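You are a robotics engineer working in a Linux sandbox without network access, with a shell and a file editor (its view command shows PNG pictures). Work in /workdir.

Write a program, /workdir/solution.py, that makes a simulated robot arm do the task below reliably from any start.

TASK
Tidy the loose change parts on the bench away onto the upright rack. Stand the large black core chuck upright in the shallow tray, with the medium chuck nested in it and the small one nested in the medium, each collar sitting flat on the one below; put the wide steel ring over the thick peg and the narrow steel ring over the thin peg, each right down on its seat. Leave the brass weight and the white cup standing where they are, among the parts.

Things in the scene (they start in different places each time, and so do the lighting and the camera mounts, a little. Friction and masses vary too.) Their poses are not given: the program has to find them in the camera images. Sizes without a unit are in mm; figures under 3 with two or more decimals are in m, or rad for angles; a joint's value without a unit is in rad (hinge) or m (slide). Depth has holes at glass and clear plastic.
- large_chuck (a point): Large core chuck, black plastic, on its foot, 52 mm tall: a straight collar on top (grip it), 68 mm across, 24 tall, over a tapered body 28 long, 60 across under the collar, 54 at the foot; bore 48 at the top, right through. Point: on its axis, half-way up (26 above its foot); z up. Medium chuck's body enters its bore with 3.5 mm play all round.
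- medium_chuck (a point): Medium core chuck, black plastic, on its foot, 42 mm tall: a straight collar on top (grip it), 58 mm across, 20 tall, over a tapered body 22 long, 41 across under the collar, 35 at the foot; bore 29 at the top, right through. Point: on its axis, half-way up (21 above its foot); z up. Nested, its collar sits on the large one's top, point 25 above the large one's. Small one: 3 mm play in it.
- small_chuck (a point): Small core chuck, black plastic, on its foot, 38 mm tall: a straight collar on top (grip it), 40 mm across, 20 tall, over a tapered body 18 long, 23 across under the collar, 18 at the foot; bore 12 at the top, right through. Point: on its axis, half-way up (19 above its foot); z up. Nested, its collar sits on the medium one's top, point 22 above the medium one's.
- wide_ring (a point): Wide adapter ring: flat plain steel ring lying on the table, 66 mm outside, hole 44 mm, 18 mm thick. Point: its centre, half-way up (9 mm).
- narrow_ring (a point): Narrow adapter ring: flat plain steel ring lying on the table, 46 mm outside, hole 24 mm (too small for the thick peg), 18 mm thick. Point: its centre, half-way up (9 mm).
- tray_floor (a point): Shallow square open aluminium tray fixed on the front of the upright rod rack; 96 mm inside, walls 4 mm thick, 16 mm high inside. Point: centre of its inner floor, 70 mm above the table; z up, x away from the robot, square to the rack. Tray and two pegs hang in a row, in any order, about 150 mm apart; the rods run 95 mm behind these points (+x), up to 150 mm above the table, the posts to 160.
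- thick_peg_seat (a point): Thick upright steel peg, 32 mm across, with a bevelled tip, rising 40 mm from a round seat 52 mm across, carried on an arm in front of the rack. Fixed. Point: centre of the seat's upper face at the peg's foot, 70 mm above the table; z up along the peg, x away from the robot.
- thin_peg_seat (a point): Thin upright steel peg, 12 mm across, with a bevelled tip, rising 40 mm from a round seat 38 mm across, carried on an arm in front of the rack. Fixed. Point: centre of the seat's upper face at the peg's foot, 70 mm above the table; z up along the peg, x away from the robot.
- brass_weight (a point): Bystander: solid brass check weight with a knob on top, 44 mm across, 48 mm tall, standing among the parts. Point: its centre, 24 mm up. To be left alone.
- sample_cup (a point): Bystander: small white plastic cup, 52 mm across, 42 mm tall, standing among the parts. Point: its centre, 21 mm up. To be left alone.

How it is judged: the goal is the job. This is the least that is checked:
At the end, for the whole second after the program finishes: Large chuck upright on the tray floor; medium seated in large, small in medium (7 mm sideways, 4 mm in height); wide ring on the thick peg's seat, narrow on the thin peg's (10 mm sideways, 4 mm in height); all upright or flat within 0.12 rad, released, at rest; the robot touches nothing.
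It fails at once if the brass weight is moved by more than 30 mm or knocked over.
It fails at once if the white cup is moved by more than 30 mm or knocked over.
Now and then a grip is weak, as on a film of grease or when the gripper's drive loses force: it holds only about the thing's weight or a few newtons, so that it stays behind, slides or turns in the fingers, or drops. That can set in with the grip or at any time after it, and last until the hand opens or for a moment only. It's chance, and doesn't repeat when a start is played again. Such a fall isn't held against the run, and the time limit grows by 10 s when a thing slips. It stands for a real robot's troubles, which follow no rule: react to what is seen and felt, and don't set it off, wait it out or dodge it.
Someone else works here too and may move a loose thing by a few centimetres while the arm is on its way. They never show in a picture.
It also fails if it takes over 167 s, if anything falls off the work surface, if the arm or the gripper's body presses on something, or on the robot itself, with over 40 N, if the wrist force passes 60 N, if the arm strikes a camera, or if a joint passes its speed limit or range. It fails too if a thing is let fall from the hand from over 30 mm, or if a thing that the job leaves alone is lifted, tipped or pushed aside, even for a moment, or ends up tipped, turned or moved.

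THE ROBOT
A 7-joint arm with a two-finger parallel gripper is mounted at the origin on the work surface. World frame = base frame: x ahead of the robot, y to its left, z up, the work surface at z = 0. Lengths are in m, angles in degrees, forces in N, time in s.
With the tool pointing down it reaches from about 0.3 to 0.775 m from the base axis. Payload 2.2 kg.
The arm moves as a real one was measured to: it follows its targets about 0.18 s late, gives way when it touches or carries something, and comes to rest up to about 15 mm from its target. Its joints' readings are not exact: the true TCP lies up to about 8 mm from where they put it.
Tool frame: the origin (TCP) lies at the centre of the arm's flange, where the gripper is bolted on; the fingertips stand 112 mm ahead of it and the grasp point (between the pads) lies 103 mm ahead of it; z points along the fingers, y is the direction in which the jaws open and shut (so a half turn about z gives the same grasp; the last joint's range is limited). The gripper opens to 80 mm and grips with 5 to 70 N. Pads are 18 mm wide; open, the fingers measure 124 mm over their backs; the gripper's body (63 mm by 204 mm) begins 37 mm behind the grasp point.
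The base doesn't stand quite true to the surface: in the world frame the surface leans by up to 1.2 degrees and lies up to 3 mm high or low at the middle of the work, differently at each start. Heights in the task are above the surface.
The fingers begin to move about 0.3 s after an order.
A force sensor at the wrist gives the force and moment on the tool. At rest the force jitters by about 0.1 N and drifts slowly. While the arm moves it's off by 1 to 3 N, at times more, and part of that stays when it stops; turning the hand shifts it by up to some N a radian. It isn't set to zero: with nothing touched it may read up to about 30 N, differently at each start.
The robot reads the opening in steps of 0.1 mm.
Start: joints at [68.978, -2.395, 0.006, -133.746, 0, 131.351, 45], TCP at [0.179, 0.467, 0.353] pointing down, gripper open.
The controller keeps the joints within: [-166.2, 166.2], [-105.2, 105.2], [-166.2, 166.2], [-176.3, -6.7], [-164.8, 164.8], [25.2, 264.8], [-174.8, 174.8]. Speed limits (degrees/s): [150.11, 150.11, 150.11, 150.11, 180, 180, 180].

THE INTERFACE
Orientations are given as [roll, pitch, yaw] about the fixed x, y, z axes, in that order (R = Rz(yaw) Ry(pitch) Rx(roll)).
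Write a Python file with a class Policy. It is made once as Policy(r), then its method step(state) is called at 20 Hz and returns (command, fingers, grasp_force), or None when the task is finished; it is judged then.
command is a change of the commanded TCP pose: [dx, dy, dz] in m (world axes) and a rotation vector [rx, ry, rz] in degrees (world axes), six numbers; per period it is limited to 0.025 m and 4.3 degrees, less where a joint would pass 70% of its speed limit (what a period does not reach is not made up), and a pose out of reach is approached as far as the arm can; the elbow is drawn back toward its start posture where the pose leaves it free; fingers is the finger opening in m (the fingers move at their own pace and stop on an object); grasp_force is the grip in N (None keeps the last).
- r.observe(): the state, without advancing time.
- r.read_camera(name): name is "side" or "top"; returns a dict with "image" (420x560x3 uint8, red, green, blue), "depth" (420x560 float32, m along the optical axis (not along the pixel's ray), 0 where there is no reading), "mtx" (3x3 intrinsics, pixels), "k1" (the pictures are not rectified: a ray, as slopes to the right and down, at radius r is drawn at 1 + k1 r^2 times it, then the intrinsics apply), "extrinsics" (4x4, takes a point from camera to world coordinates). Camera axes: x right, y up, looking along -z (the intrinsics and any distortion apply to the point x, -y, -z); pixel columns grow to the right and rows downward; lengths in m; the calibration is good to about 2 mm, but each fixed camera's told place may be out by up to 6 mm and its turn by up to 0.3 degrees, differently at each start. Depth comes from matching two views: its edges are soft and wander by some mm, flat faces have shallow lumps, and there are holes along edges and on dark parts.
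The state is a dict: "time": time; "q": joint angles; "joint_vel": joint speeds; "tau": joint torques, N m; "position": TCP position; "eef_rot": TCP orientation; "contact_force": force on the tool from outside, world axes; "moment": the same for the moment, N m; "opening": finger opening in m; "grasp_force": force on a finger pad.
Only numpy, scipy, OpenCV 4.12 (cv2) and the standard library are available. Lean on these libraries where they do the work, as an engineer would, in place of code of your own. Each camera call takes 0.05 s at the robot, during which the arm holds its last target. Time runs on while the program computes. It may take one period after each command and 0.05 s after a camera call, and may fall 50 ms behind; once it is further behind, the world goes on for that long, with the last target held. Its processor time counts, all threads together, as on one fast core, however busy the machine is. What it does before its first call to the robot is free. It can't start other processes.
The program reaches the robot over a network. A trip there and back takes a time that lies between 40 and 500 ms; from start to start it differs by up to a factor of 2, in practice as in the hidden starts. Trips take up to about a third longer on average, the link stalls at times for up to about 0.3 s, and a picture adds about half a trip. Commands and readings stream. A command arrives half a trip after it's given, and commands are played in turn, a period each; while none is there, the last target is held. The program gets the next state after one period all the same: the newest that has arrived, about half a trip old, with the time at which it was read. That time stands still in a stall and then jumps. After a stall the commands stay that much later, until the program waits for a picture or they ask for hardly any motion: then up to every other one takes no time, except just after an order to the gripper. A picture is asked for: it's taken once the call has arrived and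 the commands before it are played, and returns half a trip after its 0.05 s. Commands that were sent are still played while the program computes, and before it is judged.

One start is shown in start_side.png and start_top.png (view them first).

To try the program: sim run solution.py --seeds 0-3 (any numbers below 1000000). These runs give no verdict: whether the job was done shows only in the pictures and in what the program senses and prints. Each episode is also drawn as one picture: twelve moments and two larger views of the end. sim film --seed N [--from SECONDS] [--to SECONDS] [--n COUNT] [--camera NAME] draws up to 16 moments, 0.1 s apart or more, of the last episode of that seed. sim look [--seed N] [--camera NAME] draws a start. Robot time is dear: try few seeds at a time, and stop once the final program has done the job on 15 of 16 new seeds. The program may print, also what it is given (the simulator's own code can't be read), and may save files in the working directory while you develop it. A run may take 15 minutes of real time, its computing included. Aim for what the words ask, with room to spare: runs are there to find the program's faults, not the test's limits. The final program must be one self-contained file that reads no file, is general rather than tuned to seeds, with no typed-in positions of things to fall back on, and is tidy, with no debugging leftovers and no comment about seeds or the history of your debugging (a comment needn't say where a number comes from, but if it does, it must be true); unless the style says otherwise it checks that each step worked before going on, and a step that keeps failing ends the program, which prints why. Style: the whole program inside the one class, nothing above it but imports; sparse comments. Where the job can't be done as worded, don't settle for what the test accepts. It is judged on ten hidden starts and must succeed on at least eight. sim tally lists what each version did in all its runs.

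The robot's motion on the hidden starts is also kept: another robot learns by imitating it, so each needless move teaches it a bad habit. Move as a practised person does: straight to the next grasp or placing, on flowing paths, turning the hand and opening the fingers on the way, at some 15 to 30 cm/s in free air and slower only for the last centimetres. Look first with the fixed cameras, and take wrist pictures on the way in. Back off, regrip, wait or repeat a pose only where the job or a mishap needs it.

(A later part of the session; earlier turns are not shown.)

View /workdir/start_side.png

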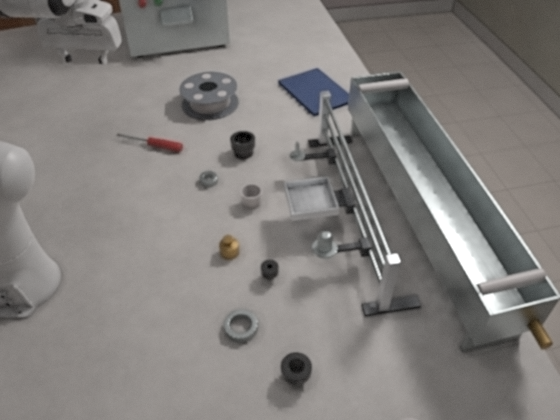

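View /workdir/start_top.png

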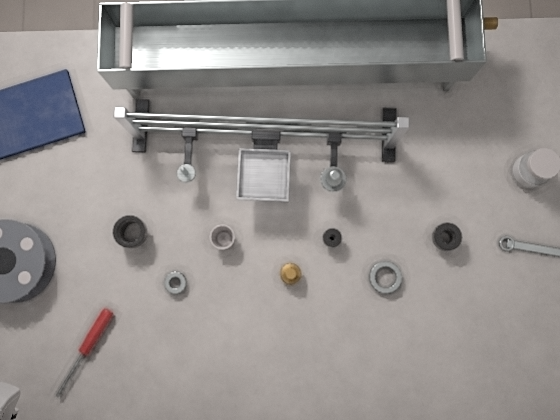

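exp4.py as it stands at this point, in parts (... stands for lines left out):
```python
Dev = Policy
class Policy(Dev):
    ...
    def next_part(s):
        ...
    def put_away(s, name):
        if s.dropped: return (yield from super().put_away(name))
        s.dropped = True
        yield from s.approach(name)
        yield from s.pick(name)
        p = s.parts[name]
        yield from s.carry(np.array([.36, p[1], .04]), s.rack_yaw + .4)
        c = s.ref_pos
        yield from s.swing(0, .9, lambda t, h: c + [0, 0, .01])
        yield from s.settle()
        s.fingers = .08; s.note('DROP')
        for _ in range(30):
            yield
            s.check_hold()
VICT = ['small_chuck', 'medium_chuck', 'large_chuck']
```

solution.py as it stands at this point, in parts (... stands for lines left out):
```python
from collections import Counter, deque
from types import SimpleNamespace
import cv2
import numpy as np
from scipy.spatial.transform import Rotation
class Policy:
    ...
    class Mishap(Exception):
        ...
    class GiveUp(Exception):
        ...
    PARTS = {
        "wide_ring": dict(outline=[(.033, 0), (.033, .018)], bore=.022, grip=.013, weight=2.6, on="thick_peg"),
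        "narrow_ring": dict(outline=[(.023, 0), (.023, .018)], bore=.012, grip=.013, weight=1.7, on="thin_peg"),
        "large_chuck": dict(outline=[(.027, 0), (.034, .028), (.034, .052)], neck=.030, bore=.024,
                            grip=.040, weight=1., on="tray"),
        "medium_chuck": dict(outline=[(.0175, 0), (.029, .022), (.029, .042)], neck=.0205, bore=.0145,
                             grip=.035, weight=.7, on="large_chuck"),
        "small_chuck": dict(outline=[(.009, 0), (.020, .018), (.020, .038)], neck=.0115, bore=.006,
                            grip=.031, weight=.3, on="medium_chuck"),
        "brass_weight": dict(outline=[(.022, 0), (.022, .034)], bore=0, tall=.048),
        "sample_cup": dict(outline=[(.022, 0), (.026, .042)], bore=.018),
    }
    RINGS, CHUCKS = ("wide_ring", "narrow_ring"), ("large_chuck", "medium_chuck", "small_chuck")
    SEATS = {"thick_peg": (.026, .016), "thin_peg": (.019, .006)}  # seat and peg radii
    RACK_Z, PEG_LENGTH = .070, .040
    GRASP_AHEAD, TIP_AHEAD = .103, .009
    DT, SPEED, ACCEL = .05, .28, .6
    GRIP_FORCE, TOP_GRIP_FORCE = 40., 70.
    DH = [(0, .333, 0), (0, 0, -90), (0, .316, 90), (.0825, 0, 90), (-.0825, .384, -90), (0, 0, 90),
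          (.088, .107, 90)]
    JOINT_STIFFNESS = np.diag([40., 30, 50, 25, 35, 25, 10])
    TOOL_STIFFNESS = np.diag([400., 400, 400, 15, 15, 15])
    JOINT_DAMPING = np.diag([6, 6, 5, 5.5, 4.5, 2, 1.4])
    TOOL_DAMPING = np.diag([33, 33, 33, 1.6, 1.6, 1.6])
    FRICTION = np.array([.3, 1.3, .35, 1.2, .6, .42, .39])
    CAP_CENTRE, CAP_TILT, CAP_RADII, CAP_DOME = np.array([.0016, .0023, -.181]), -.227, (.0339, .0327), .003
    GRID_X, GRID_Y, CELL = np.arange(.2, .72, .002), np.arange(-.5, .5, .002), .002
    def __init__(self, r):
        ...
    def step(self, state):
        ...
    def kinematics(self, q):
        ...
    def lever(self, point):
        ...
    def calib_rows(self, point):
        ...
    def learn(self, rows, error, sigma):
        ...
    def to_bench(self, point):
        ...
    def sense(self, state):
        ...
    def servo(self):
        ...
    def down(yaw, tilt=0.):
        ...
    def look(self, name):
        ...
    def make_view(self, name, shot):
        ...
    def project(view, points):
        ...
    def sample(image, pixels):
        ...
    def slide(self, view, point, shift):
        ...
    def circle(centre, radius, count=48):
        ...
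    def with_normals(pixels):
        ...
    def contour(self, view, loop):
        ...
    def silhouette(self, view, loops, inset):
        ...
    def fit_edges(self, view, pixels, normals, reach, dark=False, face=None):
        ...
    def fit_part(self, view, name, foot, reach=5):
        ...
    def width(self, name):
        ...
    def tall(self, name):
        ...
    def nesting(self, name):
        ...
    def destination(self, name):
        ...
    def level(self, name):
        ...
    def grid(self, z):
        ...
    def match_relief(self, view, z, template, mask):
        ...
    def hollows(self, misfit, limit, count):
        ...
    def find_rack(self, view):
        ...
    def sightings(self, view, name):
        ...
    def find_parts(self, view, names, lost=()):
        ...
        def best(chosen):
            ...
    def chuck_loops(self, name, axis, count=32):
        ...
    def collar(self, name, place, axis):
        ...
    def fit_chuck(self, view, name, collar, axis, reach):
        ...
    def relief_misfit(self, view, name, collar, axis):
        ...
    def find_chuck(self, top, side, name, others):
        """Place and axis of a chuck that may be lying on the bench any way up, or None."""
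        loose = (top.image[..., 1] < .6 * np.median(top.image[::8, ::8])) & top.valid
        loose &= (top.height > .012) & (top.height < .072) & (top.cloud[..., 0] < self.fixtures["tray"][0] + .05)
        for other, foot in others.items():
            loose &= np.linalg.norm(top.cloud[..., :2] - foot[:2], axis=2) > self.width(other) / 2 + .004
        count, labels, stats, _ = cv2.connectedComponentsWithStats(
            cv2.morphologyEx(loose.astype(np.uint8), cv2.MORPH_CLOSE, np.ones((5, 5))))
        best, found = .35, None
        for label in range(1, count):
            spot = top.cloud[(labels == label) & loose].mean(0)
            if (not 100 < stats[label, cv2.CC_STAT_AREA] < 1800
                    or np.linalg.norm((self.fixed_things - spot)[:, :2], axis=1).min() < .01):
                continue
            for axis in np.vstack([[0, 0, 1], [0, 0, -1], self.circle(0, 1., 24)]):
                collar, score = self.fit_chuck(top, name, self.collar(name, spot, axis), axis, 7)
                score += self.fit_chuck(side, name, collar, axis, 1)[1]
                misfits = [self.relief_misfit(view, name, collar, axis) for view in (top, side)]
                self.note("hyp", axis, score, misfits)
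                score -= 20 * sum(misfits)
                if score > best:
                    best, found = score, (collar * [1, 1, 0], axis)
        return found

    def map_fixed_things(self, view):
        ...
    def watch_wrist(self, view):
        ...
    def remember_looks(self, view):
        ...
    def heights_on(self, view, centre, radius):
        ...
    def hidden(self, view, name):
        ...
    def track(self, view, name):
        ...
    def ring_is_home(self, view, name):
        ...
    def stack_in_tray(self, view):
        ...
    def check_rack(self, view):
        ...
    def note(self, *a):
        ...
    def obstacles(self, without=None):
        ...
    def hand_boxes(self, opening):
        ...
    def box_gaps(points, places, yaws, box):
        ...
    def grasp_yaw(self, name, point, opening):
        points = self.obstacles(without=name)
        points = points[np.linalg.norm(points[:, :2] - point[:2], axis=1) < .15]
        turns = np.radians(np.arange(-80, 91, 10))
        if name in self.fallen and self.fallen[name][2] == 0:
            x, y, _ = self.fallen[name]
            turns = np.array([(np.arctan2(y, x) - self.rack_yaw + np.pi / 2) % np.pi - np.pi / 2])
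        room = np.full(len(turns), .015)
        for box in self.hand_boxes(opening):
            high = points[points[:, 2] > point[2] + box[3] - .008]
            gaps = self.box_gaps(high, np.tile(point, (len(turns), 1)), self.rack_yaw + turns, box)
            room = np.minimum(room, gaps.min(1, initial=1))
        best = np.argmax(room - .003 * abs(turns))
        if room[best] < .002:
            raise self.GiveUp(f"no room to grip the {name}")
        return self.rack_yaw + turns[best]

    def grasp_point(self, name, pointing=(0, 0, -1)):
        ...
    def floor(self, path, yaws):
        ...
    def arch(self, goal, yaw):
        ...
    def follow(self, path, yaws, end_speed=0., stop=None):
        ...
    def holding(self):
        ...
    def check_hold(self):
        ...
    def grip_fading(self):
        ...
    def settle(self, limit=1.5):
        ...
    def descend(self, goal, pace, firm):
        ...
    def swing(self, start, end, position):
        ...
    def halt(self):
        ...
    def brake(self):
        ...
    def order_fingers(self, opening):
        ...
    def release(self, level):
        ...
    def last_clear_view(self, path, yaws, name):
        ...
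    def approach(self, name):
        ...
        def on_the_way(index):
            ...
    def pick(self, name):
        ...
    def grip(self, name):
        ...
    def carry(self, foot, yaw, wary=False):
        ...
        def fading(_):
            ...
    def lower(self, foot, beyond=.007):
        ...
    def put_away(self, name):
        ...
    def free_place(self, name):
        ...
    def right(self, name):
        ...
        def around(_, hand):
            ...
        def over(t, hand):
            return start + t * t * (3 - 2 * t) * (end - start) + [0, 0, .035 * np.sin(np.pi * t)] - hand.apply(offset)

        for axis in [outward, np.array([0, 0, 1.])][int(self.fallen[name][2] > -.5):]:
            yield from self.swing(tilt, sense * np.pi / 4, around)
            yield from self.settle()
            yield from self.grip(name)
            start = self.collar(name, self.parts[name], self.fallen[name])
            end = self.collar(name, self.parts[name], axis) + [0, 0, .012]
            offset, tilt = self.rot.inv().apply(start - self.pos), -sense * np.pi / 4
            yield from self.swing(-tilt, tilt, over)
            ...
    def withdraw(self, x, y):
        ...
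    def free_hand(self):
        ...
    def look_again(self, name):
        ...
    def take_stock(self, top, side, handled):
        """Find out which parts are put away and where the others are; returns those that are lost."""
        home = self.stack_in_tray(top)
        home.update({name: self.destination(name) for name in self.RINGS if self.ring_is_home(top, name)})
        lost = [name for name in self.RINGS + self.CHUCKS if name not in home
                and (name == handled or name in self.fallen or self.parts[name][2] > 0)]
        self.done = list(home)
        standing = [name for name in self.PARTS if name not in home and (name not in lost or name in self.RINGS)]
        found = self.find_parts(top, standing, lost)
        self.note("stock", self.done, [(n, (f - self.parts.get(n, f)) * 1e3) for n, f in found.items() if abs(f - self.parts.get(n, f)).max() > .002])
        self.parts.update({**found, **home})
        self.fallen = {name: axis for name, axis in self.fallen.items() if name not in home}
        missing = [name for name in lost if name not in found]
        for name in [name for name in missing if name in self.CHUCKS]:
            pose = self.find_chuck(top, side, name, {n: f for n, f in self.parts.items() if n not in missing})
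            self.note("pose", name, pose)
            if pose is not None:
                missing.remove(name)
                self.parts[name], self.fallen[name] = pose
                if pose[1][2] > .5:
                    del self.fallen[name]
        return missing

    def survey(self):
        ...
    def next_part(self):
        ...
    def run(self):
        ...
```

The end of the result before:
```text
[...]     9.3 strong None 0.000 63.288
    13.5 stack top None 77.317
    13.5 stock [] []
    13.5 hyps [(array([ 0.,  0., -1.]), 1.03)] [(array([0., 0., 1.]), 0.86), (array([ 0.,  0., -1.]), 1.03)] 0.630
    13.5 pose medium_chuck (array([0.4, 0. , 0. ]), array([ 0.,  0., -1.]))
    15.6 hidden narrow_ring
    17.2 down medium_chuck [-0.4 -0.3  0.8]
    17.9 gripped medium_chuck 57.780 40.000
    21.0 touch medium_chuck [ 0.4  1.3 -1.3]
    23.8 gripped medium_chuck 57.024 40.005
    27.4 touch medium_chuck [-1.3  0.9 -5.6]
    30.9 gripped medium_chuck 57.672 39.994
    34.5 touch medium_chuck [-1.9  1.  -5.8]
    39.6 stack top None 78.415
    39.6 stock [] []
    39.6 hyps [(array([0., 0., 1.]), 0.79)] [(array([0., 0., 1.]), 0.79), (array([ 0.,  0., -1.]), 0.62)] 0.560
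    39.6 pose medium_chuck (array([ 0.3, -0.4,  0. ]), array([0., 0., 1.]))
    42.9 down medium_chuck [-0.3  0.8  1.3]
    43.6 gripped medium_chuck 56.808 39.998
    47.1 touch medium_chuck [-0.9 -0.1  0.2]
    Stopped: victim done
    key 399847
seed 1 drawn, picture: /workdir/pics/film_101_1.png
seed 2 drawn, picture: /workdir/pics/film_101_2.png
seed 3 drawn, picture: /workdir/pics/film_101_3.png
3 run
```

```bash
cd /workdir && sim film --seed 3 --from 20 --to 38 --n 16 --camera side; sed -i "s/^VICT = .*/VICT = ['small_chuck', 'large_chuck']/" exp4.py; rm -f runs/*; cat solution.py tail.py exp4.py > dev.py; sim run dev.py --seeds 7-10 > o.txt; grep -v -e ' ring ' -e hidden o.txt | cut -c1-250
```

```text
picture: /workdir/pics/part_2_3.png
seed 7: ran (52.99 s, 1.86 s of it while the program computed)
  peaks (forces smoothed over 0.04 s; joint_speed as a share of its limit): {'wrist_N': 4.92, 'joint_speed': 0.53}
  printed:
    victim small_chuck
    6.8 down small_chuck [0.2 1.2 1. ]
    7.6 gripped small_chuck 39.312 39.973
    11.0 DROP
    11.7 MISHAP the small_chuck slipped from the fingers
    16.1 stack top None 79.377
    16.1 stock [] []
    16.1 hyps [(array([ 0.,  0., -1.]), 1.0)] [(array([0., 0., 1.]), 0.69), (array([ 0.,  0., -1.]), 1.0)] 0.750
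    16.1 pose small_chuck (array([ 0.4, -0.3,  0. ]), array([ 0.,  0., -1.]))
    19.9 down small_chuck [0.  0.9 1. ]
    20.8 gripped small_chuck 39.312 39.999
    23.8 touch small_chuck [0.3 1.  0.4]
    26.8 gripped small_chuck 38.664 39.847
    30.5 touch small_chuck [-0.4  0.3 -0.2]
    34.3 gripped small_chuck 39.636 40.001
    37.9 touch small_chuck [-0.4  0.7 -2.1]
    43.0 stack top None 78.573
    43.0 stock [] []
    43.0 hyps [(array([0., 0., 1.]), 0.91)] [(array([0., 0., 1.]), 0.91), (array([ 0.,  0., -1.]), 0.66)] 0.660
    43.0 pose small_chuck (array([ 0.4, -0.4,  0. ]), array([0., 0., 1.]))
    46.6 down small_chuck [-0.5  0.9  1.7]
    47.4 gripped small_chuck 38.664 39.993
    51.1 touch small_chuck [ 0.2  0.1 -1. ]
    Stopped: victim done
    key 385284
seed 8: ran (44.16 s, 1.74 s of it while the program computed)
  peaks (forces smoothed over 0.04 s; joint_speed as a share of its limit): {'wrist_N': 6.54, 'joint_speed': 0.53}; upsets: ['chuck_large was moved 16 mm at 3.8 s']
  printed:
    victim large_chuck
    3.9 track large_chuck 0.974 [ 9.1 13.   0. ]
    6.7 down large_chuck [-0.3  0.7  1.1]
    7.3 gripped large_chuck 68.040 39.988
    10.3 DROP
    10.7 weak large_chuck 19.146 68.256
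    10.8 MISHAP the large_chuck slipped from the fingers
    10.8 strong None 0.000 74.952
    15.4 stack top None 76.564
    15.4 stock [] [('sample_cup', array([0.5, 2.2, 0. ]))]
    15.4 hyps [(array([ 0.,  0., -1.]), 0.92)] [(array([0., 0., 1.]), 0.8), (array([ 0.,  0., -1.]), 0.92)] 0.600
    15.4 pose large_chuck (array([ 0.4, -0.2,  0. ]), array([ 0.,  0., -1.]))
    19.2 down large_chuck [-0.4  0.1  1.8]
    19.9 gripped large_chuck 67.176 39.999
    23.0 touch large_chuck [0.8 1.5 0.2]
    26.1 gripped large_chuck 65.664 39.808
    29.9 touch large_chuck [0.5 1.  0.9]
    33.7 gripped large_chuck 68.472 39.827
    37.0 touch large_chuck [-0.1  2.4  0.5]
    42.2 stack top None 78.272
    42.2 stock [] [('sample_cup', array([-0.1, -2.1,  0. ]))]
    42.2 hyps [(array([0., 0., 1.]), 0.63)] [(array([0., 0., 1.]), 0.63), (array([ 0.,  0., -1.]), 0.43)] 0.510
    42.2 pose large_chuck None
    Stopped: not to be found on the bench: large_chuck
    key 440327
seed 9: ran (43.18 s, 1.72 s of it while the program computed)
  peaks (forces smoothed over 0.04 s; joint_speed as a share of its limit): {'wrist_N': 2.65, 'joint_speed': 0.52}; upsets: ['chuck_large was moved 22 mm at 2.7 s']
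  printed:
    victim large_chuck
    2.9 track large_chuck 0.948 [-19.4  -9.4   0. ]
    2.9 track sample_cup 0.771 [-0.7 -1.5  0. ]
    5.4 down large_chuck [-1.3  0.  -0.1]
    6.1 gripped large_chuck 67.932 40.001
    9.1 DROP
    9.5 weak large_chuck 19.112 68.148
    9.6 MISHAP the large_chuck slipped from the fingers
    9.6 strong None 0.000 73.332
    13.9 stack top None 76.027
    13.9 stock [] []
    13.9 hyps [(array([ 0.,  0., -1.]), 0.93)] [(array([0., 0., 1.]), 0.87), (array([ 0.,  0., -1.]), 0.93)] 0.620
    13.9 pose large_chuck (array([0.4, 0.1, 0. ]), array([ 0.,  0., -1.]))
    17.9 down large_chuck [-0.6 -0.   1.6]
    18.6 gripped large_chuck 66.204 39.816
    18.8 weak large_chuck 24.823 65.988
    22.2 touch large_chuck [ 0.5  1.4 -0.3]
    22.2 strong None 19.422 66.096
    25.2 gripped large_chuck 64.584 40.011
    28.8 touch large_chuck [-1.   1.9  1.6]
    32.6 gripped large_chuck 68.256 39.713
    36.3 touch large_chuck [-0.5  1.8 -5.7]
    41.2 stack top None 77.228
    41.2 stock [] []
    41.2 hyps [(array([0., 0., 1.]), 0.62)] [(array([0., 0., 1.]), 0.62), (array([ 0.,  0., -1.]), 0.43)] 0.480
    41.2 pose large_chuck None
    Stopped: not to be found on the bench: large_chuck
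    key 426807
seed 10: ran (17.52 s, 1.48 s of it while the program computed)
  peaks (forces smoothed over 0.04 s; joint_speed as a share of its limit): {'wrist_N': 2.5, 'joint_speed': 0.33}
  printed:
    victim large_chuck
    6.5 down large_chuck [-1.   0.7  0.9]
    7.3 gripped large_chuck 66.528 39.717
    10.4 DROP
    10.8 weak large_chuck 18.788 66.744
    10.9 MISHAP the large_chuck slipped from the fingers
    10.9 strong None 0.000 73.440
    15.3 stack top None 82.135
    15.3 stock [] []
    15.3 hyps [(array([1. , 0.3, 0. ]), 0.59)] [(array([0., 0., 1.]), 0.57), (array([ 0.,  0., -1.]), 0.55)] 0.590
    15.3 pose large_chuck None
    Stopped: not to be found on the bench: large_chuck
    key 453525
seed 7 drawn, picture: /workdir/pics/film_105_7.png
seed 8 drawn, picture: /workdir/pics/film_105_8.png
seed 9 drawn, picture: /workdir/pics/film_105_9.png
seed 10 drawn, picture: /workdir/pics/film_105_10.png
4 run
```

View /workdir/pics/film_105_8.png

View /workdir/pics/film_105_10.png

```bash
cd /workdir; cat an8.py an2.py | head -80; mkdir -p drop2; cp runs/* drop2/
```

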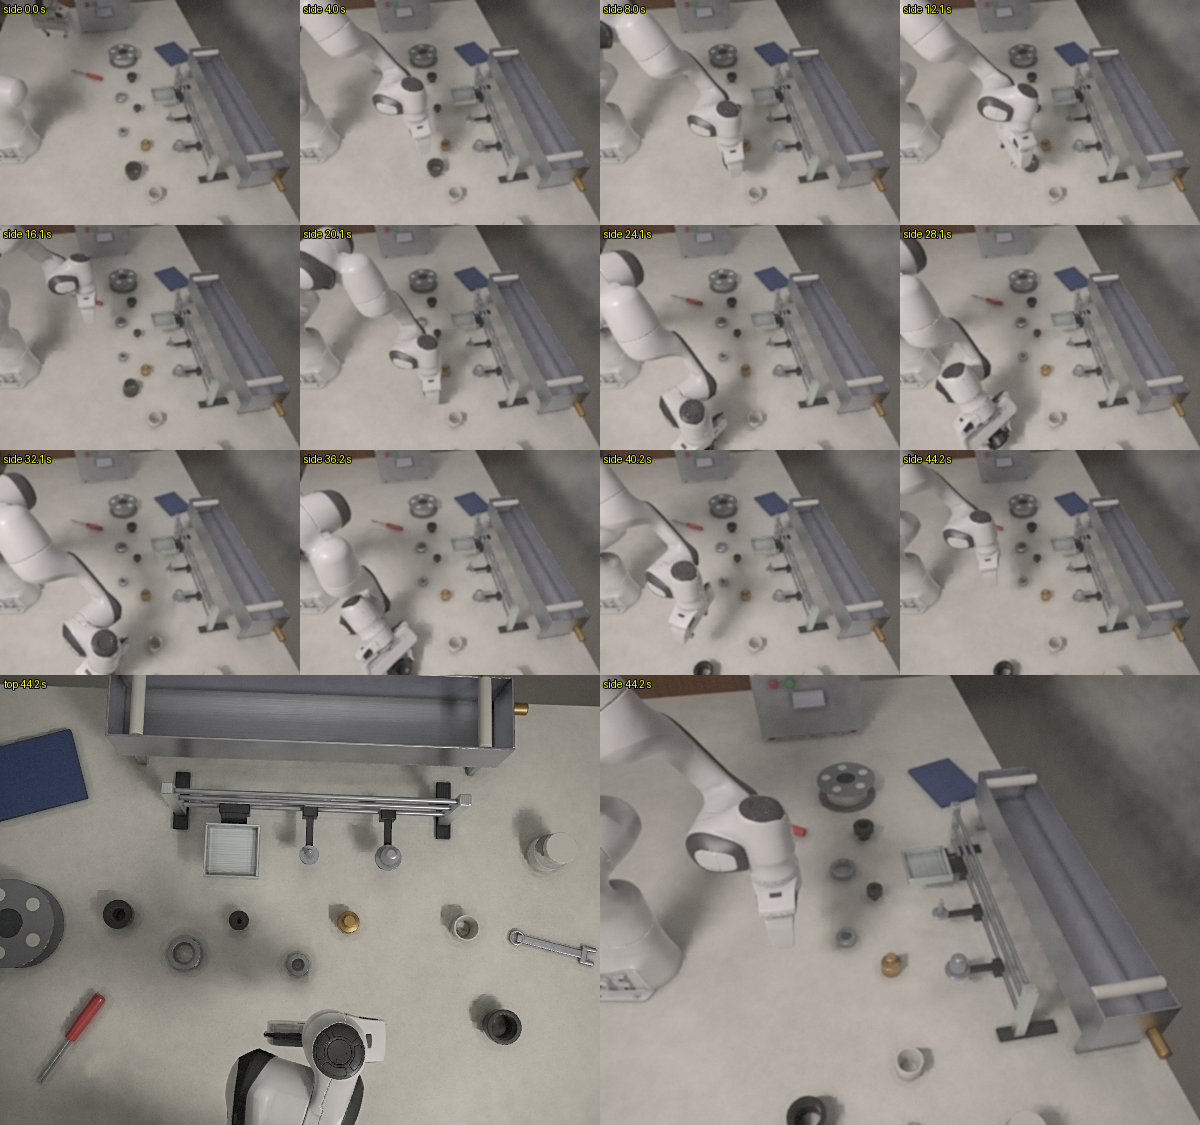

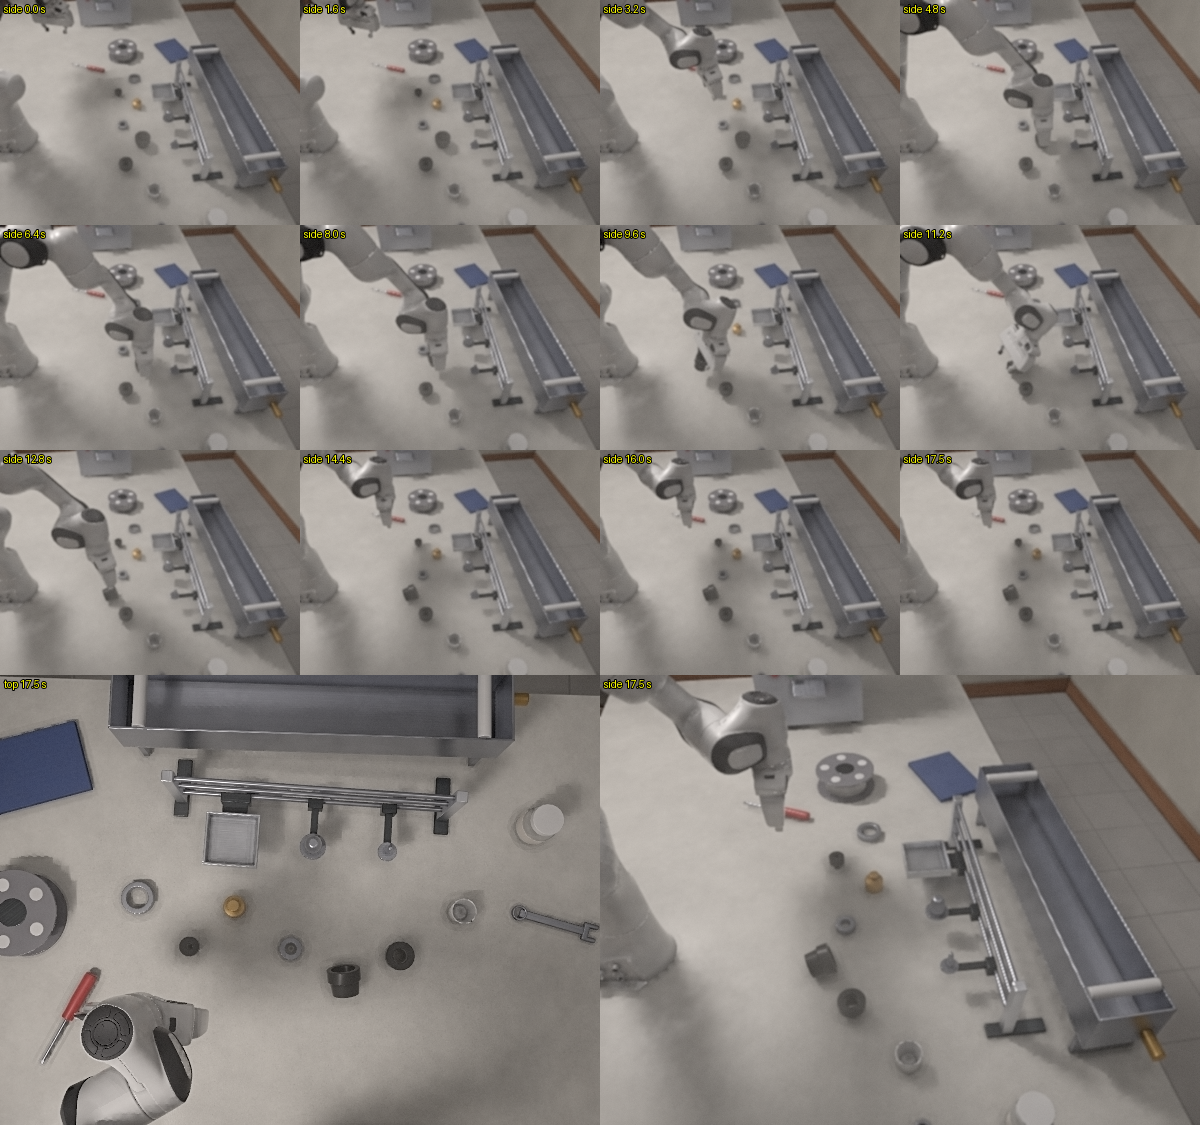

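```text
from an2 import *
import cv2,sys
r=[]
for f in sorted(glob.glob(sys.argv[1]+'/*.pkl')):
    L,N,fr,parts,fx,P=load(f);p=Policy(Rb(L[0][0]));p.frames.update(fr);p.bench=p.frames['top'];p.fixtures=fx
    v0=p.make_view('top',P[0][1]);p.rack_yaw=0;p.parts=p.find_parts(v0,list(p.PARTS));p.map_fixed_things(v0)
    name=[a[1] for s,a in N if a[0]=='gripped'][0];td=[s['time'] for s,a in N if a[0]=='DROP'][0];seen=0
    for i in range(len(P)-1):
        if P[i][0]=='top' and P[i+1][0]=='side' and 0<P[i+1][2]['time']-P[i][2]['time']<1.3 and P[i][2]['time']>td and seen<2 and P[i][2]['position'][0]<.46:
            top,side=[p.make_view(*P[k][:2]) for k in(i,i+1)];H=[];p.note=lambda *a:H.append(a[1:]);seen+=1
            o={n:x for n,x in parts.items() if n!=name};pose=p.find_chuck(top,side,name,o)
            def b(fn):
                h=[x for x in H if fn(x[0][2])]
                if not h:return ''
                x=max(h,key=lambda x:x[1]-20*sum(x[2]));return '%.2f (%.2f %.1f %.1f)'%(x[1]-20*sum(x[2]),x[1],x[2][0]*1e3,x[2][1]*1e3)
            print(len(r),f,name,'UP',b(lambda z:z>.5),'INV',b(lambda z:z<-.5),'LIE',b(lambda z:z==0))
            if pose is None:continue
            c=p.collar(name,*pose);t=[]
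            for v in(top,side):
                u=np.round(p.project(v,c));im=(1.7*cv2.resize(cv2.getRectSubPix(v.image[...,::-1].copy(),(51,51),tuple(u)),None,fx=4,fy=4,interpolation=cv2.INTER_CUBIC)).clip(0,255).astype('u1')
                for x in (p.project(v,c+p.chuck_loops(name,pose[1],16)[[0,2,3]].reshape(-1,3))-u+25)*4+2: cv2.circle(im,(round(x[0]),round(x[1])),1,(0,255,0),-1)
                t.append(im)
            t=np.hstack(t);cv2.putText(t,'%d z=%d'%(len(r),pose[1][2]),(5,20),0,.6,(0,0,255),2);r.append(t)
r+=[r[0]*0]*3
cv2.imwrite('a.png',np.vstack([np.hstack(r[i:i+4]) for i in range(0,len(r)-3,4)]))
import pickle,glob,numpy as np,os
from solution import Policy
np.set_printoptions(precision=2,suppress=True,linewidth=200)
def load(f):
    L,N,fr,parts,fx,n=pickle.load(open(f,'rb'));P=sum([pickle.load(open(g,'rb')) for g in sorted(glob.glob(f[:-4]+'.p[0-9]'))],[]);return L,N,fr,parts,fx,P
class Rb:
    def __init__(s,st):s.st=st
    def observe(s):return s.st
if __name__=='__main__':
  Policy.CAP_CENTRE=np.array([.002,.003,-.18])
  for f in sorted(glob.glob('runs/*.pkl'),key=os.path.getmtime):
    L,N,fr,parts,fx,P=load(f);p=Policy(Rb(L[0][0]));p.frames.update(fr);p.bench=p.frames['top'];O=[]
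    def learn(rows,e,sig):
        fr_=p.kinematics(np.r_[p.state['q'][:6],0])[0];c=p.to_bench(fr_[:3,:3]@p.CAP_CENTRE+fr_[:3,3]);ray=c-v.pose[:3,3];ray/=np.linalg.norm(ray)
        B=rows@np.linalg.pinv(p.bench[:3,:3]@p.calib_rows(fr_[:3,:3]@p.CAP_CENTRE+fr_[:3,3]));O.append(np.r_[c,B.T@e*1e3])
    p.learn=learn
    for n,c,st in P[2:]:
        if n=='top':p.sense(st);v=p.make_view(n,c);p.watch_wrist(v)
    O=np.array(O);A=np.c_[np.ones(len(O)),O[:,0]-.5,O[:,1]];w=np.linalg.lstsq(A,O[:,3:],rcond=None)[0]
    print(f,len(O),'mean',w[0],'d/dx',w[1],'d/dy',w[2],'res',np.std(A@w-O[:,3:],0))
```

```bash
cd /workdir; sed -i 's/best, found = .35, None/best, found = .1, None/' solution.py; python an8.py drop2; cp a.png b.png; python an8.py drop
```

View /workdir/b.png

```text
0 drop2/385284.pkl small_chuck UP 0.22 (0.69 11.9 11.7) INV 0.80 (1.00 4.9 4.8) LIE 0.38 (0.75 9.3 9.0)
1 drop2/385284.pkl small_chuck UP 0.76 (0.91 2.2 5.7) INV 0.32 (0.66 8.9 8.0) LIE 0.46 (0.66 4.2 5.9)
2 drop2/426807.pkl large_chuck UP 0.52 (0.87 11.6 6.2) INV 0.68 (0.93 8.0 4.3) LIE 0.12 (0.62 14.8 10.0)
3 drop2/426807.pkl large_chuck UP 0.32 (0.62 4.0 11.2) INV -0.03 (0.43 9.7 13.3) LIE -0.05 (0.48 11.6 14.6)
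4 drop2/440327.pkl large_chuck UP 0.38 (0.80 10.9 10.1) INV 0.69 (0.92 6.4 5.1) LIE 0.05 (0.60 14.0 13.5)
5 drop2/440327.pkl large_chuck UP 0.32 (0.63 6.3 8.8) INV 0.01 (0.43 9.7 11.1) LIE 0.01 (0.51 11.3 13.6)
6 drop2/453525.pkl large_chuck UP 0.16 (0.57 9.8 10.9) INV 0.10 (0.55 12.7 9.7) LIE 0.34 (0.59 5.4 7.1)
0 drop/399847.pkl small_chuck UP 0.33 (0.69 8.5 9.6) INV 0.74 (0.85 3.7 2.0) LIE 0.40 (0.64 5.9 5.8)
1 drop/410253.pkl medium_chuck UP 0.39 (0.83 12.3 9.7) INV 0.76 (0.99 7.4 4.1) LIE 0.09 (0.59 13.4 11.8)
2 drop/410253.pkl medium_chuck UP 0.46 (0.88 10.4 10.5) INV 0.89 (1.06 4.4 3.9) LIE 0.16 (0.64 11.8 11.8)
3 drop/415417.pkl small_chuck UP 0.00 (0.54 10.3 16.9) INV 0.05 (0.53 4.3 19.5) LIE -0.09 (0.43 7.6 18.1)
3 drop/417773.pkl medium_chuck UP 0.45 (0.92 12.7 10.6) INV 0.83 (1.05 6.5 4.4) LIE 0.28 (0.76 13.3 10.5)
4 drop/417773.pkl medium_chuck UP 0.48 (0.93 11.6 10.5) INV 0.88 (1.07 5.2 4.2) LIE 0.26 (0.74 12.6 11.4)
5 drop/454419.pkl large_chuck UP 0.49 (0.86 11.7 7.2) INV 0.73 (0.94 7.0 3.8) LIE 0.31 (0.80 14.2 10.2)
6 drop/454419.pkl large_chuck UP 0.45 (0.83 11.1 8.1) INV 0.70 (0.91 5.6 4.9) LIE 0.25 (0.73 13.6 10.4)
7 drop/n406939.pkl large_chuck UP 0.34 (0.80 12.5 10.6) INV 0.28 (0.71 12.8 8.8) LIE 0.45 (0.79 7.7 9.1)
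8 drop/n417773.pkl medium_chuck UP 0.39 (0.74 10.2 7.6) INV 0.34 (0.72 9.6 9.7) LIE 0.38 (0.69 7.6 8.1)
9 drop/n420223.pkl medium_chuck UP 0.45 (0.78 8.9 7.6) INV 0.17 (0.54 8.6 9.7) LIE 0.76 (0.94 4.0 4.8)
10 drop/n420223.pkl medium_chuck UP 0.41 (0.78 9.8 8.9) INV 0.23 (0.56 7.8 9.1) LIE 0.68 (0.91 4.9 6.5)
```

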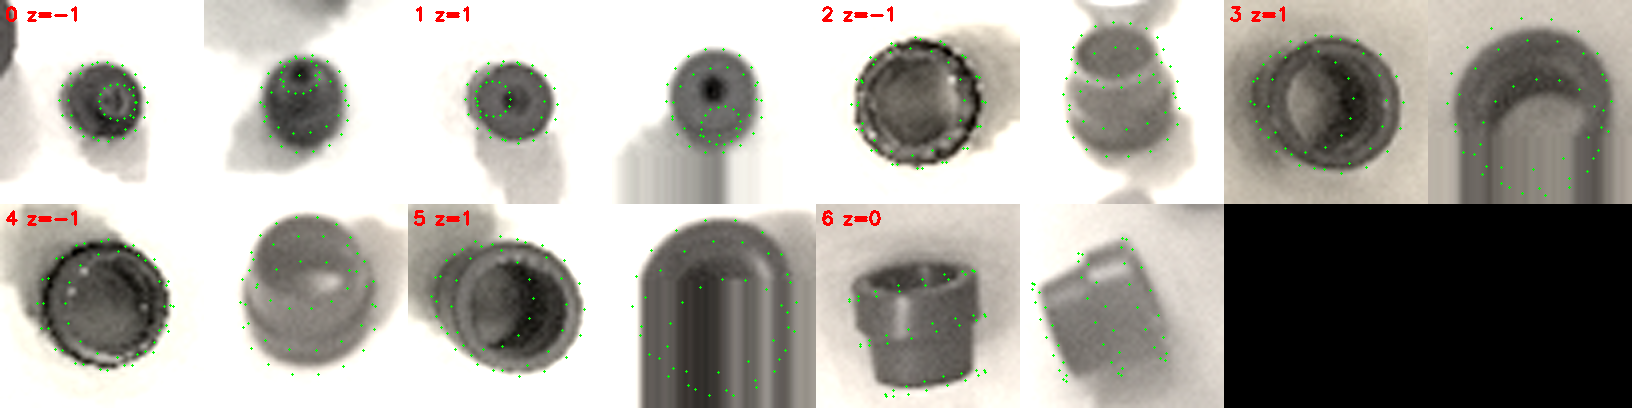

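```bash
cd /workdir; python - <<'E'
s=open('solution.py').read()
def rep(a,b):
    global s
    assert s.count(a)==1,a
    s=s.replace(a,b)
rep('''        best, found = .1, None
''','''        (foot, _), (collar, low), _ = self.PARTS[name]["outline"]
        lean = np.arctan2(collar - foot, low)  # lying on the rims of its foot and its collar
        axes = np.vstack([[0, 0, 1], [0, 0, -1], self.circle(0, 1., 20),
                          self.circle([0, 0, np.sin(lean)], np.cos(lean), 20)])
        best, found = .2, None
''')
rep("np.vstack([[0, 0, 1], [0, 0, -1], self.circle(0, 1., 24)]):","axes:")
rep("self.fallen[name][2] == 0:","self.fallen[name][2] > -.5:")
rep("pose[1][2] > .5:","pose[1][2] == 1:")
rep('''offset, tilt = self.rot.inv().apply(start - self.pos), -sense * np.pi / 4
            yield from self.swing(-tilt, tilt, over)''','''offset = self.rot.inv().apply(start - self.pos)
            tilt = sense * (np.pi / 4 - np.arccos(axis @ self.fallen[name]))
            yield from self.swing(sense * np.pi / 4, tilt, over)''')
open('solution.py','w').write(s)
E
sed -i "s/b(lambda z:z>.5)/b(lambda z:z==1)/; s/b(lambda z:z==0))/b(lambda z:z==0),'LEAN',b(lambda z:0<z<1))/" an8.py; time python an8.py drop2; cp a.png b.png; python an8.py drop
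```

View /workdir/a.png

```text
0 drop2/385284.pkl small_chuck UP 0.22 (0.69 11.9 11.7) INV 0.80 (1.00 4.9 4.8) LIE 0.38 (0.75 9.3 9.0) LEAN 0.51 (0.87 9.1 9.0)
1 drop2/385284.pkl small_chuck UP 0.76 (0.91 2.2 5.7) INV 0.32 (0.66 8.9 8.0) LIE 0.46 (0.66 4.2 5.9) LEAN 0.48 (0.69 4.3 6.2)
2 drop2/426807.pkl large_chuck UP 0.52 (0.87 11.6 6.2) INV 0.68 (0.93 8.0 4.3) LIE 0.11 (0.61 15.1 9.8) LEAN 0.25 (0.74 14.7 9.8)
3 drop2/426807.pkl large_chuck UP 0.32 (0.62 4.0 11.2) INV -0.03 (0.43 9.7 13.3) LIE -0.05 (0.48 11.6 14.6) LEAN -0.06 (0.41 9.9 13.6)
4 drop2/440327.pkl large_chuck UP 0.38 (0.80 10.9 10.1) INV 0.69 (0.92 6.4 5.1) LIE 0.05 (0.60 13.9 13.7) LEAN 0.13 (0.65 13.3 12.7)
5 drop2/440327.pkl large_chuck UP 0.32 (0.63 6.3 8.8) INV 0.01 (0.43 9.7 11.1) LIE 0.01 (0.51 11.3 13.7) LEAN -0.03 (0.47 10.9 14.0)
6 drop2/453525.pkl large_chuck UP 0.16 (0.57 9.8 10.9) INV 0.10 (0.55 12.7 9.7) LIE 0.32 (0.57 5.5 7.3) LEAN 0.45 (0.67 4.8 6.3)
0 drop/399847.pkl small_chuck UP 0.33 (0.69 8.5 9.6) INV 0.74 (0.85 3.7 2.0) LIE 0.41 (0.64 5.9 5.5) LEAN 0.50 (0.73 7.0 4.4)
1 drop/410253.pkl medium_chuck UP 0.39 (0.83 12.3 9.7) INV 0.76 (0.99 7.4 4.1) LIE 0.12 (0.61 13.2 11.5) LEAN 0.40 (0.84 12.7 9.5)
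2 drop/410253.pkl medium_chuck UP 0.46 (0.88 10.4 10.5) INV 0.89 (1.06 4.4 3.9) LIE 0.18 (0.66 12.7 11.5) LEAN 0.45 (0.89 11.9 10.1)
3 drop/415417.pkl small_chuck UP 0.00 (0.54 10.3 16.9) INV 0.05 (0.53 4.3 19.5) LIE -0.09 (0.43 7.6 18.1) LEAN -0.02 (0.51 8.5 17.6)
3 drop/417773.pkl medium_chuck UP 0.45 (0.92 12.7 10.6) INV 0.83 (1.05 6.5 4.4) LIE 0.28 (0.76 13.3 10.5) LEAN 0.45 (0.90 13.0 9.8)
4 drop/417773.pkl medium_chuck UP 0.48 (0.93 11.6 10.5) INV 0.88 (1.07 5.2 4.2) LIE 0.29 (0.76 12.5 11.2) LEAN 0.47 (0.91 12.0 10.1)
5 drop/454419.pkl large_chuck UP 0.49 (0.86 11.7 7.2) INV 0.73 (0.94 7.0 3.8) LIE 0.29 (0.78 14.2 10.2) LEAN 0.31 (0.77 13.7 9.1)
6 drop/454419.pkl large_chuck UP 0.45 (0.83 11.1 8.1) INV 0.70 (0.91 5.6 4.9) LIE 0.25 (0.72 13.5 10.1) LEAN 0.29 (0.74 13.0 9.7)
7 drop/n406939.pkl large_chuck UP 0.34 (0.80 12.5 10.6) INV 0.28 (0.71 12.8 8.8) LIE 0.43 (0.74 7.2 8.3) LEAN 0.60 (0.86 6.4 6.3)
8 drop/n417773.pkl medium_chuck UP 0.39 (0.74 10.2 7.6) INV 0.34 (0.72 9.6 9.7) LIE 0.39 (0.70 7.4 8.1) LEAN 0.69 (0.94 6.6 5.8)
9 drop/n420223.pkl medium_chuck UP 0.45 (0.78 8.9 7.6) INV 0.17 (0.54 8.6 9.7) LIE 0.79 (0.96 3.9 4.6) LEAN 0.55 (0.79 5.4 6.8)
10 drop/n420223.pkl medium_chuck UP 0.41 (0.78 9.8 8.9) INV 0.23 (0.56 7.8 9.1) LIE 0.71 (0.94 5.1 6.3) LEAN 0.51 (0.78 6.2 7.4)

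real	0m5.550s
user	0m6.174s
sys	0m0.289s
```

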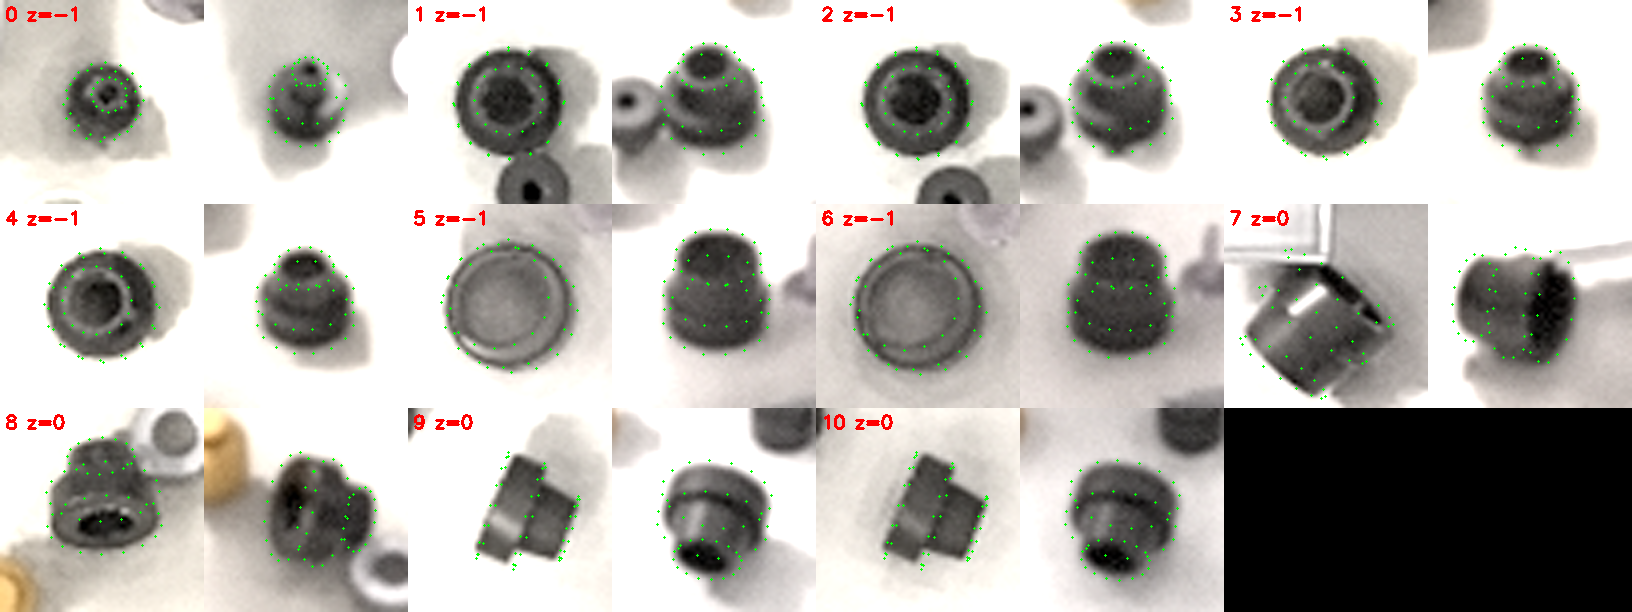

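```bash
cd /workdir && sed -i "s/^VICT = .*/VICT = ['medium_chuck', 'large_chuck']/; s/swing(0, .9,/swing(0, .75,/; s/c + \[0, 0, .01\]/c - [0, 0, .015]/" exp4.py; sed -i "s/if h\[0\]\[2\]\]/if abs(h[0][2]) == 1]/" tail.py; rm -f runs/*; cat solution.py tail.py exp4.py > dev.py; sim run dev.py --seeds 9-11 > o.txt; grep -v -e ' ring ' -e hidden o.txt | cut -c1-250
```

```text
seed 9: ran (43.24 s, 2.02 s of it while the program computed)
  peaks (forces smoothed over 0.04 s; joint_speed as a share of its limit): {'wrist_N': 5.25, 'joint_speed': 0.48}; upsets: ['chuck_large was moved 22 mm at 2.8 s']
  printed:
    victim large_chuck
    3.0 track large_chuck 0.947 [-19.4  -9.4   0. ]
    3.0 track sample_cup 0.772 [-0.7 -1.5  0. ]
    5.4 down large_chuck [-1.6 -0.   1.7]
    6.1 gripped large_chuck 67.932 40.000
    9.0 DROP
    9.4 weak large_chuck 19.114 68.148
    9.5 MISHAP the large_chuck slipped from the fingers
    9.5 strong None 0.000 70.740
    13.5 stack top None 76.449
    13.5 stock [] []
    13.5 hyps [(array([0.9, 0.3, 0.2]), 0.84)] [(array([0., 0., 1.]), 0.62), (array([ 0.,  0., -1.]), 0.65)] 0.630
    13.5 pose large_chuck (array([0.4, 0.1, 0. ]), array([0.9, 0.3, 0.2]))
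    17.4 down large_chuck [0.2 0.  1.1]
    18.1 gripped large_chuck 68.580 39.651
    21.7 touch large_chuck [ 0.2  1.5 -0.3]
    24.7 gripped large_chuck 68.040 39.985
    28.4 touch large_chuck [ 0.1  0.5 -0.9]
    33.1 stack top None 78.101
    33.1 stock [] []
    33.1 hyps [(array([0., 0., 1.]), 0.63)] [(array([0., 0., 1.]), 0.63), (array([ 0.,  0., -1.]), 0.44)] 0.480
    33.1 pose large_chuck (array([ 0.4, -0.4,  0. ]), array([0., 0., 1.]))
    36.8 down large_chuck [-0.3  0.9  1.7]
    37.5 gripped large_chuck 67.176 39.996
    41.3 touch large_chuck [ 0.8 -0.1  0.2]
    Stopped: victim done
    key 426807
seed 10: ran (44.73 s, 2.07 s of it while the program computed)
  peaks (forces smoothed over 0.04 s; joint_speed as a share of its limit): {'wrist_N': 6.03, 'joint_speed': 0.49}
  printed:
    victim large_chuck
    6.3 down large_chuck [-0.8  0.9  1.7]
    7.1 gripped large_chuck 66.312 39.769
    9.7 weak large_chuck 25.062 66.096
    10.1 DROP
    10.5 MISHAP the large_chuck slipped from the fingers
    10.5 strong None 0.000 71.496
    14.8 stack top None 82.617
    14.8 stock [] []
    14.8 hyps [(array([1. , 0.3, 0. ]), 0.7)] [(array([0., 0., 1.]), 0.52), (array([ 0.,  0., -1.]), 0.51)] 0.700
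    14.8 pose large_chuck (array([ 0.4, -0.1,  0. ]), array([1. , 0.3, 0. ]))
    18.6 down large_chuck [-0.2 -0.3  1.6]
    19.3 gripped large_chuck 68.688 39.761
    22.2 touch large_chuck [1.  0.8 0.7]
    25.0 gripped large_chuck 68.148 39.963
    29.3 touch large_chuck [ 0.  -0.3  2.8]
    34.5 stack top None 77.927
    34.5 stock [] []
    34.5 hyps [(array([0., 0., 1.]), 0.73)] [(array([0., 0., 1.]), 0.73), (array([ 0.,  0., -1.]), 0.52)] 0.520
    34.5 pose large_chuck (array([ 0.4, -0.4,  0. ]), array([0., 0., 1.]))
    36.6 track sample_cup 0.836 [0.5 0.7 0. ]
    38.2 down large_chuck [-0.3  1.   1.3]
    38.9 gripped large_chuck 67.176 39.981
    42.9 touch large_chuck [ 0.4 -0.3 -1.3]
    Stopped: victim done
    key 453525
seed 11: ran (42.52 s, 2.19 s of it while the program computed)
  peaks (forces smoothed over 0.04 s; joint_speed as a share of its limit): {'wrist_N': 5.42, 'joint_speed': 0.46}
  printed:
    victim medium_chuck
    5.5 down medium_chuck [-0.6 -0.4  0.6]
    6.2 gripped medium_chuck 56.592 39.987
    9.2 DROP
    9.6 weak medium_chuck 0.000 57.780
    9.6 MISHAP the medium_chuck slipped from the fingers
    9.6 strong None 0.000 61.344
    13.8 stack top None 76.916
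    13.8 stock [] [('sample_cup', array([-8.2, -9.3,  0. ]))]
    13.8 hyps [(array([0.8, 0.3, 0.5]), 0.71)] [(array([0., 0., 1.]), 0.57), (array([ 0.,  0., -1.]), 0.59)] 0.530
    13.8 pose medium_chuck (array([0.4, 0.1, 0. ]), array([0.8, 0.3, 0.5]))
    16.7 track wide_ring 0.780 [0.9 0.8 0. ]
    17.7 down medium_chuck [-0.6 -0.2  1.7]
    18.4 gripped medium_chuck 58.644 40.000
    22.0 touch medium_chuck [ 0.5  1.1 -0.7]
    24.9 gripped medium_chuck 57.996 39.856
    27.8 touch medium_chuck [-0.4  1.6  3.3]
    32.0 stack top None 75.971
    32.0 stock [] [('sample_cup', array([3.4, 3. , 0. ]))]
    32.0 hyps [(array([0., 0., 1.]), 0.82)] [(array([0., 0., 1.]), 0.82), (array([ 0.,  0., -1.]), 0.61)] 0.580
    32.0 pose medium_chuck (array([ 0.4, -0.4,  0. ]), array([0., 0., 1.]))
    34.1 track wide_ring 0.841 [-1.2 -0.3  0. ]
    35.8 down medium_chuck [-0.6  0.8  1. ]
    36.7 gripped medium_chuck 57.456 39.997
    40.7 touch medium_chuck [-0.2 -0.4 -0.1]
    Stopped: victim done
    key 397198
seed 9 drawn, picture: /workdir/pics/film_108_9.png
seed 10 drawn, picture: /workdir/pics/film_108_10.png
seed 11 drawn, picture: /workdir/pics/film_108_11.png
3 run
```

```bash
cd /workdir && sed -i "s/swing(0, .75,/swing(0, -.75,/; s/np.array(\[.36, p/np.array([.42, p/" exp4.py; rm -f runs/*; cat solution.py tail.py exp4.py > dev.py; sim run dev.py --seeds 8-9 > o.txt; grep -v -e ' ring ' -e hidden o.txt | cut -c1-250; sim tally | tail -8
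```

```text
seed 8: ran (43.17 s, 2.02 s of it while the program computed)
  peaks (forces smoothed over 0.04 s; joint_speed as a share of its limit): {'wrist_N': 5.09, 'joint_speed': 0.65}; upsets: ['chuck_large was moved 16 mm at 3.8 s']
  printed:
    victim large_chuck
    3.9 track large_chuck 0.975 [ 9.1 13.   0. ]
    6.3 down large_chuck [-0.4  0.8  1.8]
    7.0 gripped large_chuck 67.932 39.992
    10.3 DROP
    10.7 weak large_chuck 0.000 69.660
    10.8 MISHAP the large_chuck slipped from the fingers
    10.8 strong None 0.000 72.684
    14.5 stack top None 76.874
    14.5 stock [] []
    14.5 hyps [(array([-1. , -0.3,  0. ]), 0.93)] [(array([0., 0., 1.]), 0.62), (array([ 0.,  0., -1.]), 0.57)] 0.930
    14.5 pose large_chuck (array([ 0.4, -0.2,  0. ]), array([-1. , -0.3,  0. ]))
    17.4 down large_chuck [0.  0.4 0.5]
    18.0 gripped large_chuck 68.256 40.001
    20.9 touch large_chuck [0.3 1.4 0.7]
    24.1 gripped large_chuck 68.256 39.994
    27.8 touch large_chuck [0.4 0.6 0.1]
    32.9 stack top None 78.750
    32.9 stock [] []
    32.9 hyps [(array([0., 0., 1.]), 0.65)] [(array([0., 0., 1.]), 0.65), (array([ 0.,  0., -1.]), 0.44)] 0.510
    32.9 pose large_chuck (array([ 0.3, -0.4,  0. ]), array([0., 0., 1.]))
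    34.8 track wide_ring 0.874 [1.7 1.2 0. ]
    36.4 down large_chuck [-0.1  1.2  1.8]
    37.1 gripped large_chuck 66.420 40.016
    41.2 touch large_chuck [ 1.1 -0.2  0.6]
    Stopped: victim done
    key 440327
seed 9: ran (99.53 s, 5.38 s of it while the program computed)
  peaks (forces smoothed over 0.04 s; joint_speed as a share of its limit): {'wrist_N': 22.69, 'joint_speed': 0.67}; upsets: ['chuck_large was moved 22 mm at 2.7 s']
  printed:
    victim large_chuck
    2.9 track large_chuck 0.946 [-19.4  -9.4   0. ]
    2.9 track sample_cup 0.776 [-0.7 -1.5  0. ]
    5.3 down large_chuck [-1.6 -0.   1.4]
    6.0 gripped large_chuck 67.932 40.001
    9.0 DROP
    9.4 weak large_chuck 19.155 68.148
    9.5 MISHAP the large_chuck slipped from the fingers
    9.5 strong None 0.000 70.740
    13.9 stack top None 77.495
    13.9 stock [] []
    13.9 hyps [(array([-0.9, -0.3,  0.2]), 0.92)] [(array([0., 0., 1.]), 0.75), (array([ 0.,  0., -1.]), 0.7)] 0.680
    13.9 pose large_chuck (array([0.4, 0.1, 0. ]), array([-0.9, -0.3,  0.2]))
    18.1 down large_chuck [13.7  8.8 -6. ]
    18.9 gripped large_chuck 64.800 35.874
    18.9 weak large_chuck 35.874 64.800
    19.1 strong large_chuck 36.139 64.800
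    21.6 touch large_chuck [27.6 11.4 11.2]
    25.8 gripped large_chuck 67.608 39.964
    29.8 touch large_chuck [33.5 -9.7 -3.3]
    35.0 stack top None 78.782
    35.0 stock [] []
    35.0 hyps [(array([-0.6,  0.8,  0.2]), 0.86)] [(array([0., 0., 1.]), 0.29), (array([ 0.,  0., -1.]), 0.34), (array([0., 0., 1.]), 0.62), (array([ 0.,  0., -1.]), 0.61)] 0.690
    35.0 pose large_chuck (array([ 0.4, -0.4,  0. ]), array([-0.6,  0.8,  0.2]))
    37.0 track small_chuck 0.354 [-54.5 -61.1   0. ]
    40.1 down large_chuck [ 11.6   1.9 -11.7]
    40.7 gripped large_chuck 69.876 40.000
    40.7 MISHAP the fingers missed the large_chuck
    44.9 stack top None 76.993
    44.9 stock [] []
    44.9 hyps [(array([-0.8,  0.6,  0.2]), 0.77)] [(array([0., 0., 1.]), 0.61), (array([ 0.,  0., -1.]), 0.62), (array([0., 0., 1.]), 0.28), (array([ 0.,  0., -1.]), 0.34)] 0.630
    44.9 pose large_chuck (array([ 0.4, -0.4,  0. ]), array([-0.8,  0.6,  0.2]))
    46.8 track small_chuck 0.357 [ 77.2 -14.2   0. ]
    49.8 down large_chuck [14.1  2.6 -6.8]
    50.4 gripped large_chuck 69.444 36.161
    51.8 touch large_chuck [16.1  1.   6.6]
    56.4 gripped large_chuck 15.768 38.216
    56.4 MISHAP the fingers missed the large_chuck
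    62.8 stack top None 78.005
    62.8 stock [] []
    62.8 hyps [(array([-0.3,  0.9,  0.2]), 0.65)] [(array([0., 0., 1.]), 0.29), (array([ 0.,  0., -1.]), 0.34), (array([0., 0., 1.]), 0.53), (array([ 0.,  0., -1.]), 0.54)] 0.560
    62.8 pose large_chuck (array([ 0.4, -0.4,  0. ]), array([-0.3,  0.9,  0.2]))
    68.5 down large_chuck [  6.7   0.5 -10.8]
    69.2 gripped large_chuck 68.580 39.632
    70.5 touch large_chuck [16.   3.4  3.6]
    74.7 gripped large_chuck 70.092 40.000
    74.7 MISHAP the fingers missed the large_chuck
    80.4 stack top None 77.450
    80.4 stock [] []
    80.4 hyps [(array([-0.3,  0.9,  0.2]), 0.74)] [(array([0., 0., 1.]), 0.28), (array([ 0.,  0., -1.]), 0.34), (array([0., 0., 1.]), 0.52), (array([ 0.,  0., -1.]), 0.52)] 0.630
    80.4 pose large_chuck (array([ 0.4, -0.4,  0. ]), array([-0.3,  0.9,  0.2]))
    83.3 track small_chuck 0.627 [0.1 0.6 0. ]
    86.3 down large_chuck [  7.4  -1.1 -11.1]
    86.9 gripped large_chuck 68.256 39.945
    88.2 touch large_chuck [14.6 -0.6  4.3]
    92.3 gripped large_chuck 69.552 39.141
    96.5 touch large_chuck [21.1 -2.  -8.6]
    Stopped: the large_chuck does not stay upright, after repeated tries
    key 426807
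seed 8 drawn, picture: /workdir/pics/film_110_8.png
seed 9 drawn, picture: /workdir/pics/film_110_9.png
2 run
version 12, dev.py: 3 runs, on seeds 0-2; peak wrist force 3 N, highest fall 63 mm, largest shift of a thing to be left alone 0 mm
version 13, dev.py: 2 runs, on seeds 5-6; peak wrist force 3 N, highest fall 42 mm, largest shift of a thing to be left alone 0 mm
version 14, dev.py: 4 runs, on seeds 3-6; peak wrist force 6 N, highest fall 41 mm, largest shift of a thing to be left alone 0 mm
version 15, dev.py: 3 runs, on seeds 1-3; peak wrist force 7 N, highest fall 32 mm, largest shift of a thing to be left alone 0 mm
version 16, dev.py: 4 runs, on seeds 7-10; peak wrist force 6 N, highest fall 32 mm, largest shift of a thing to be left alone 0 mm
version 17, dev.py: 3 runs, on seeds 9-11; peak wrist force 6 N, highest fall 15 mm, largest shift of a thing to be left alone 0 mm
version 18, dev.py: 2 runs, on seeds 8-9; peak wrist force 23 N, highest fall 13 mm, largest shift of a thing to be left alone 0 mm
The program as it stands hasn't run.
```

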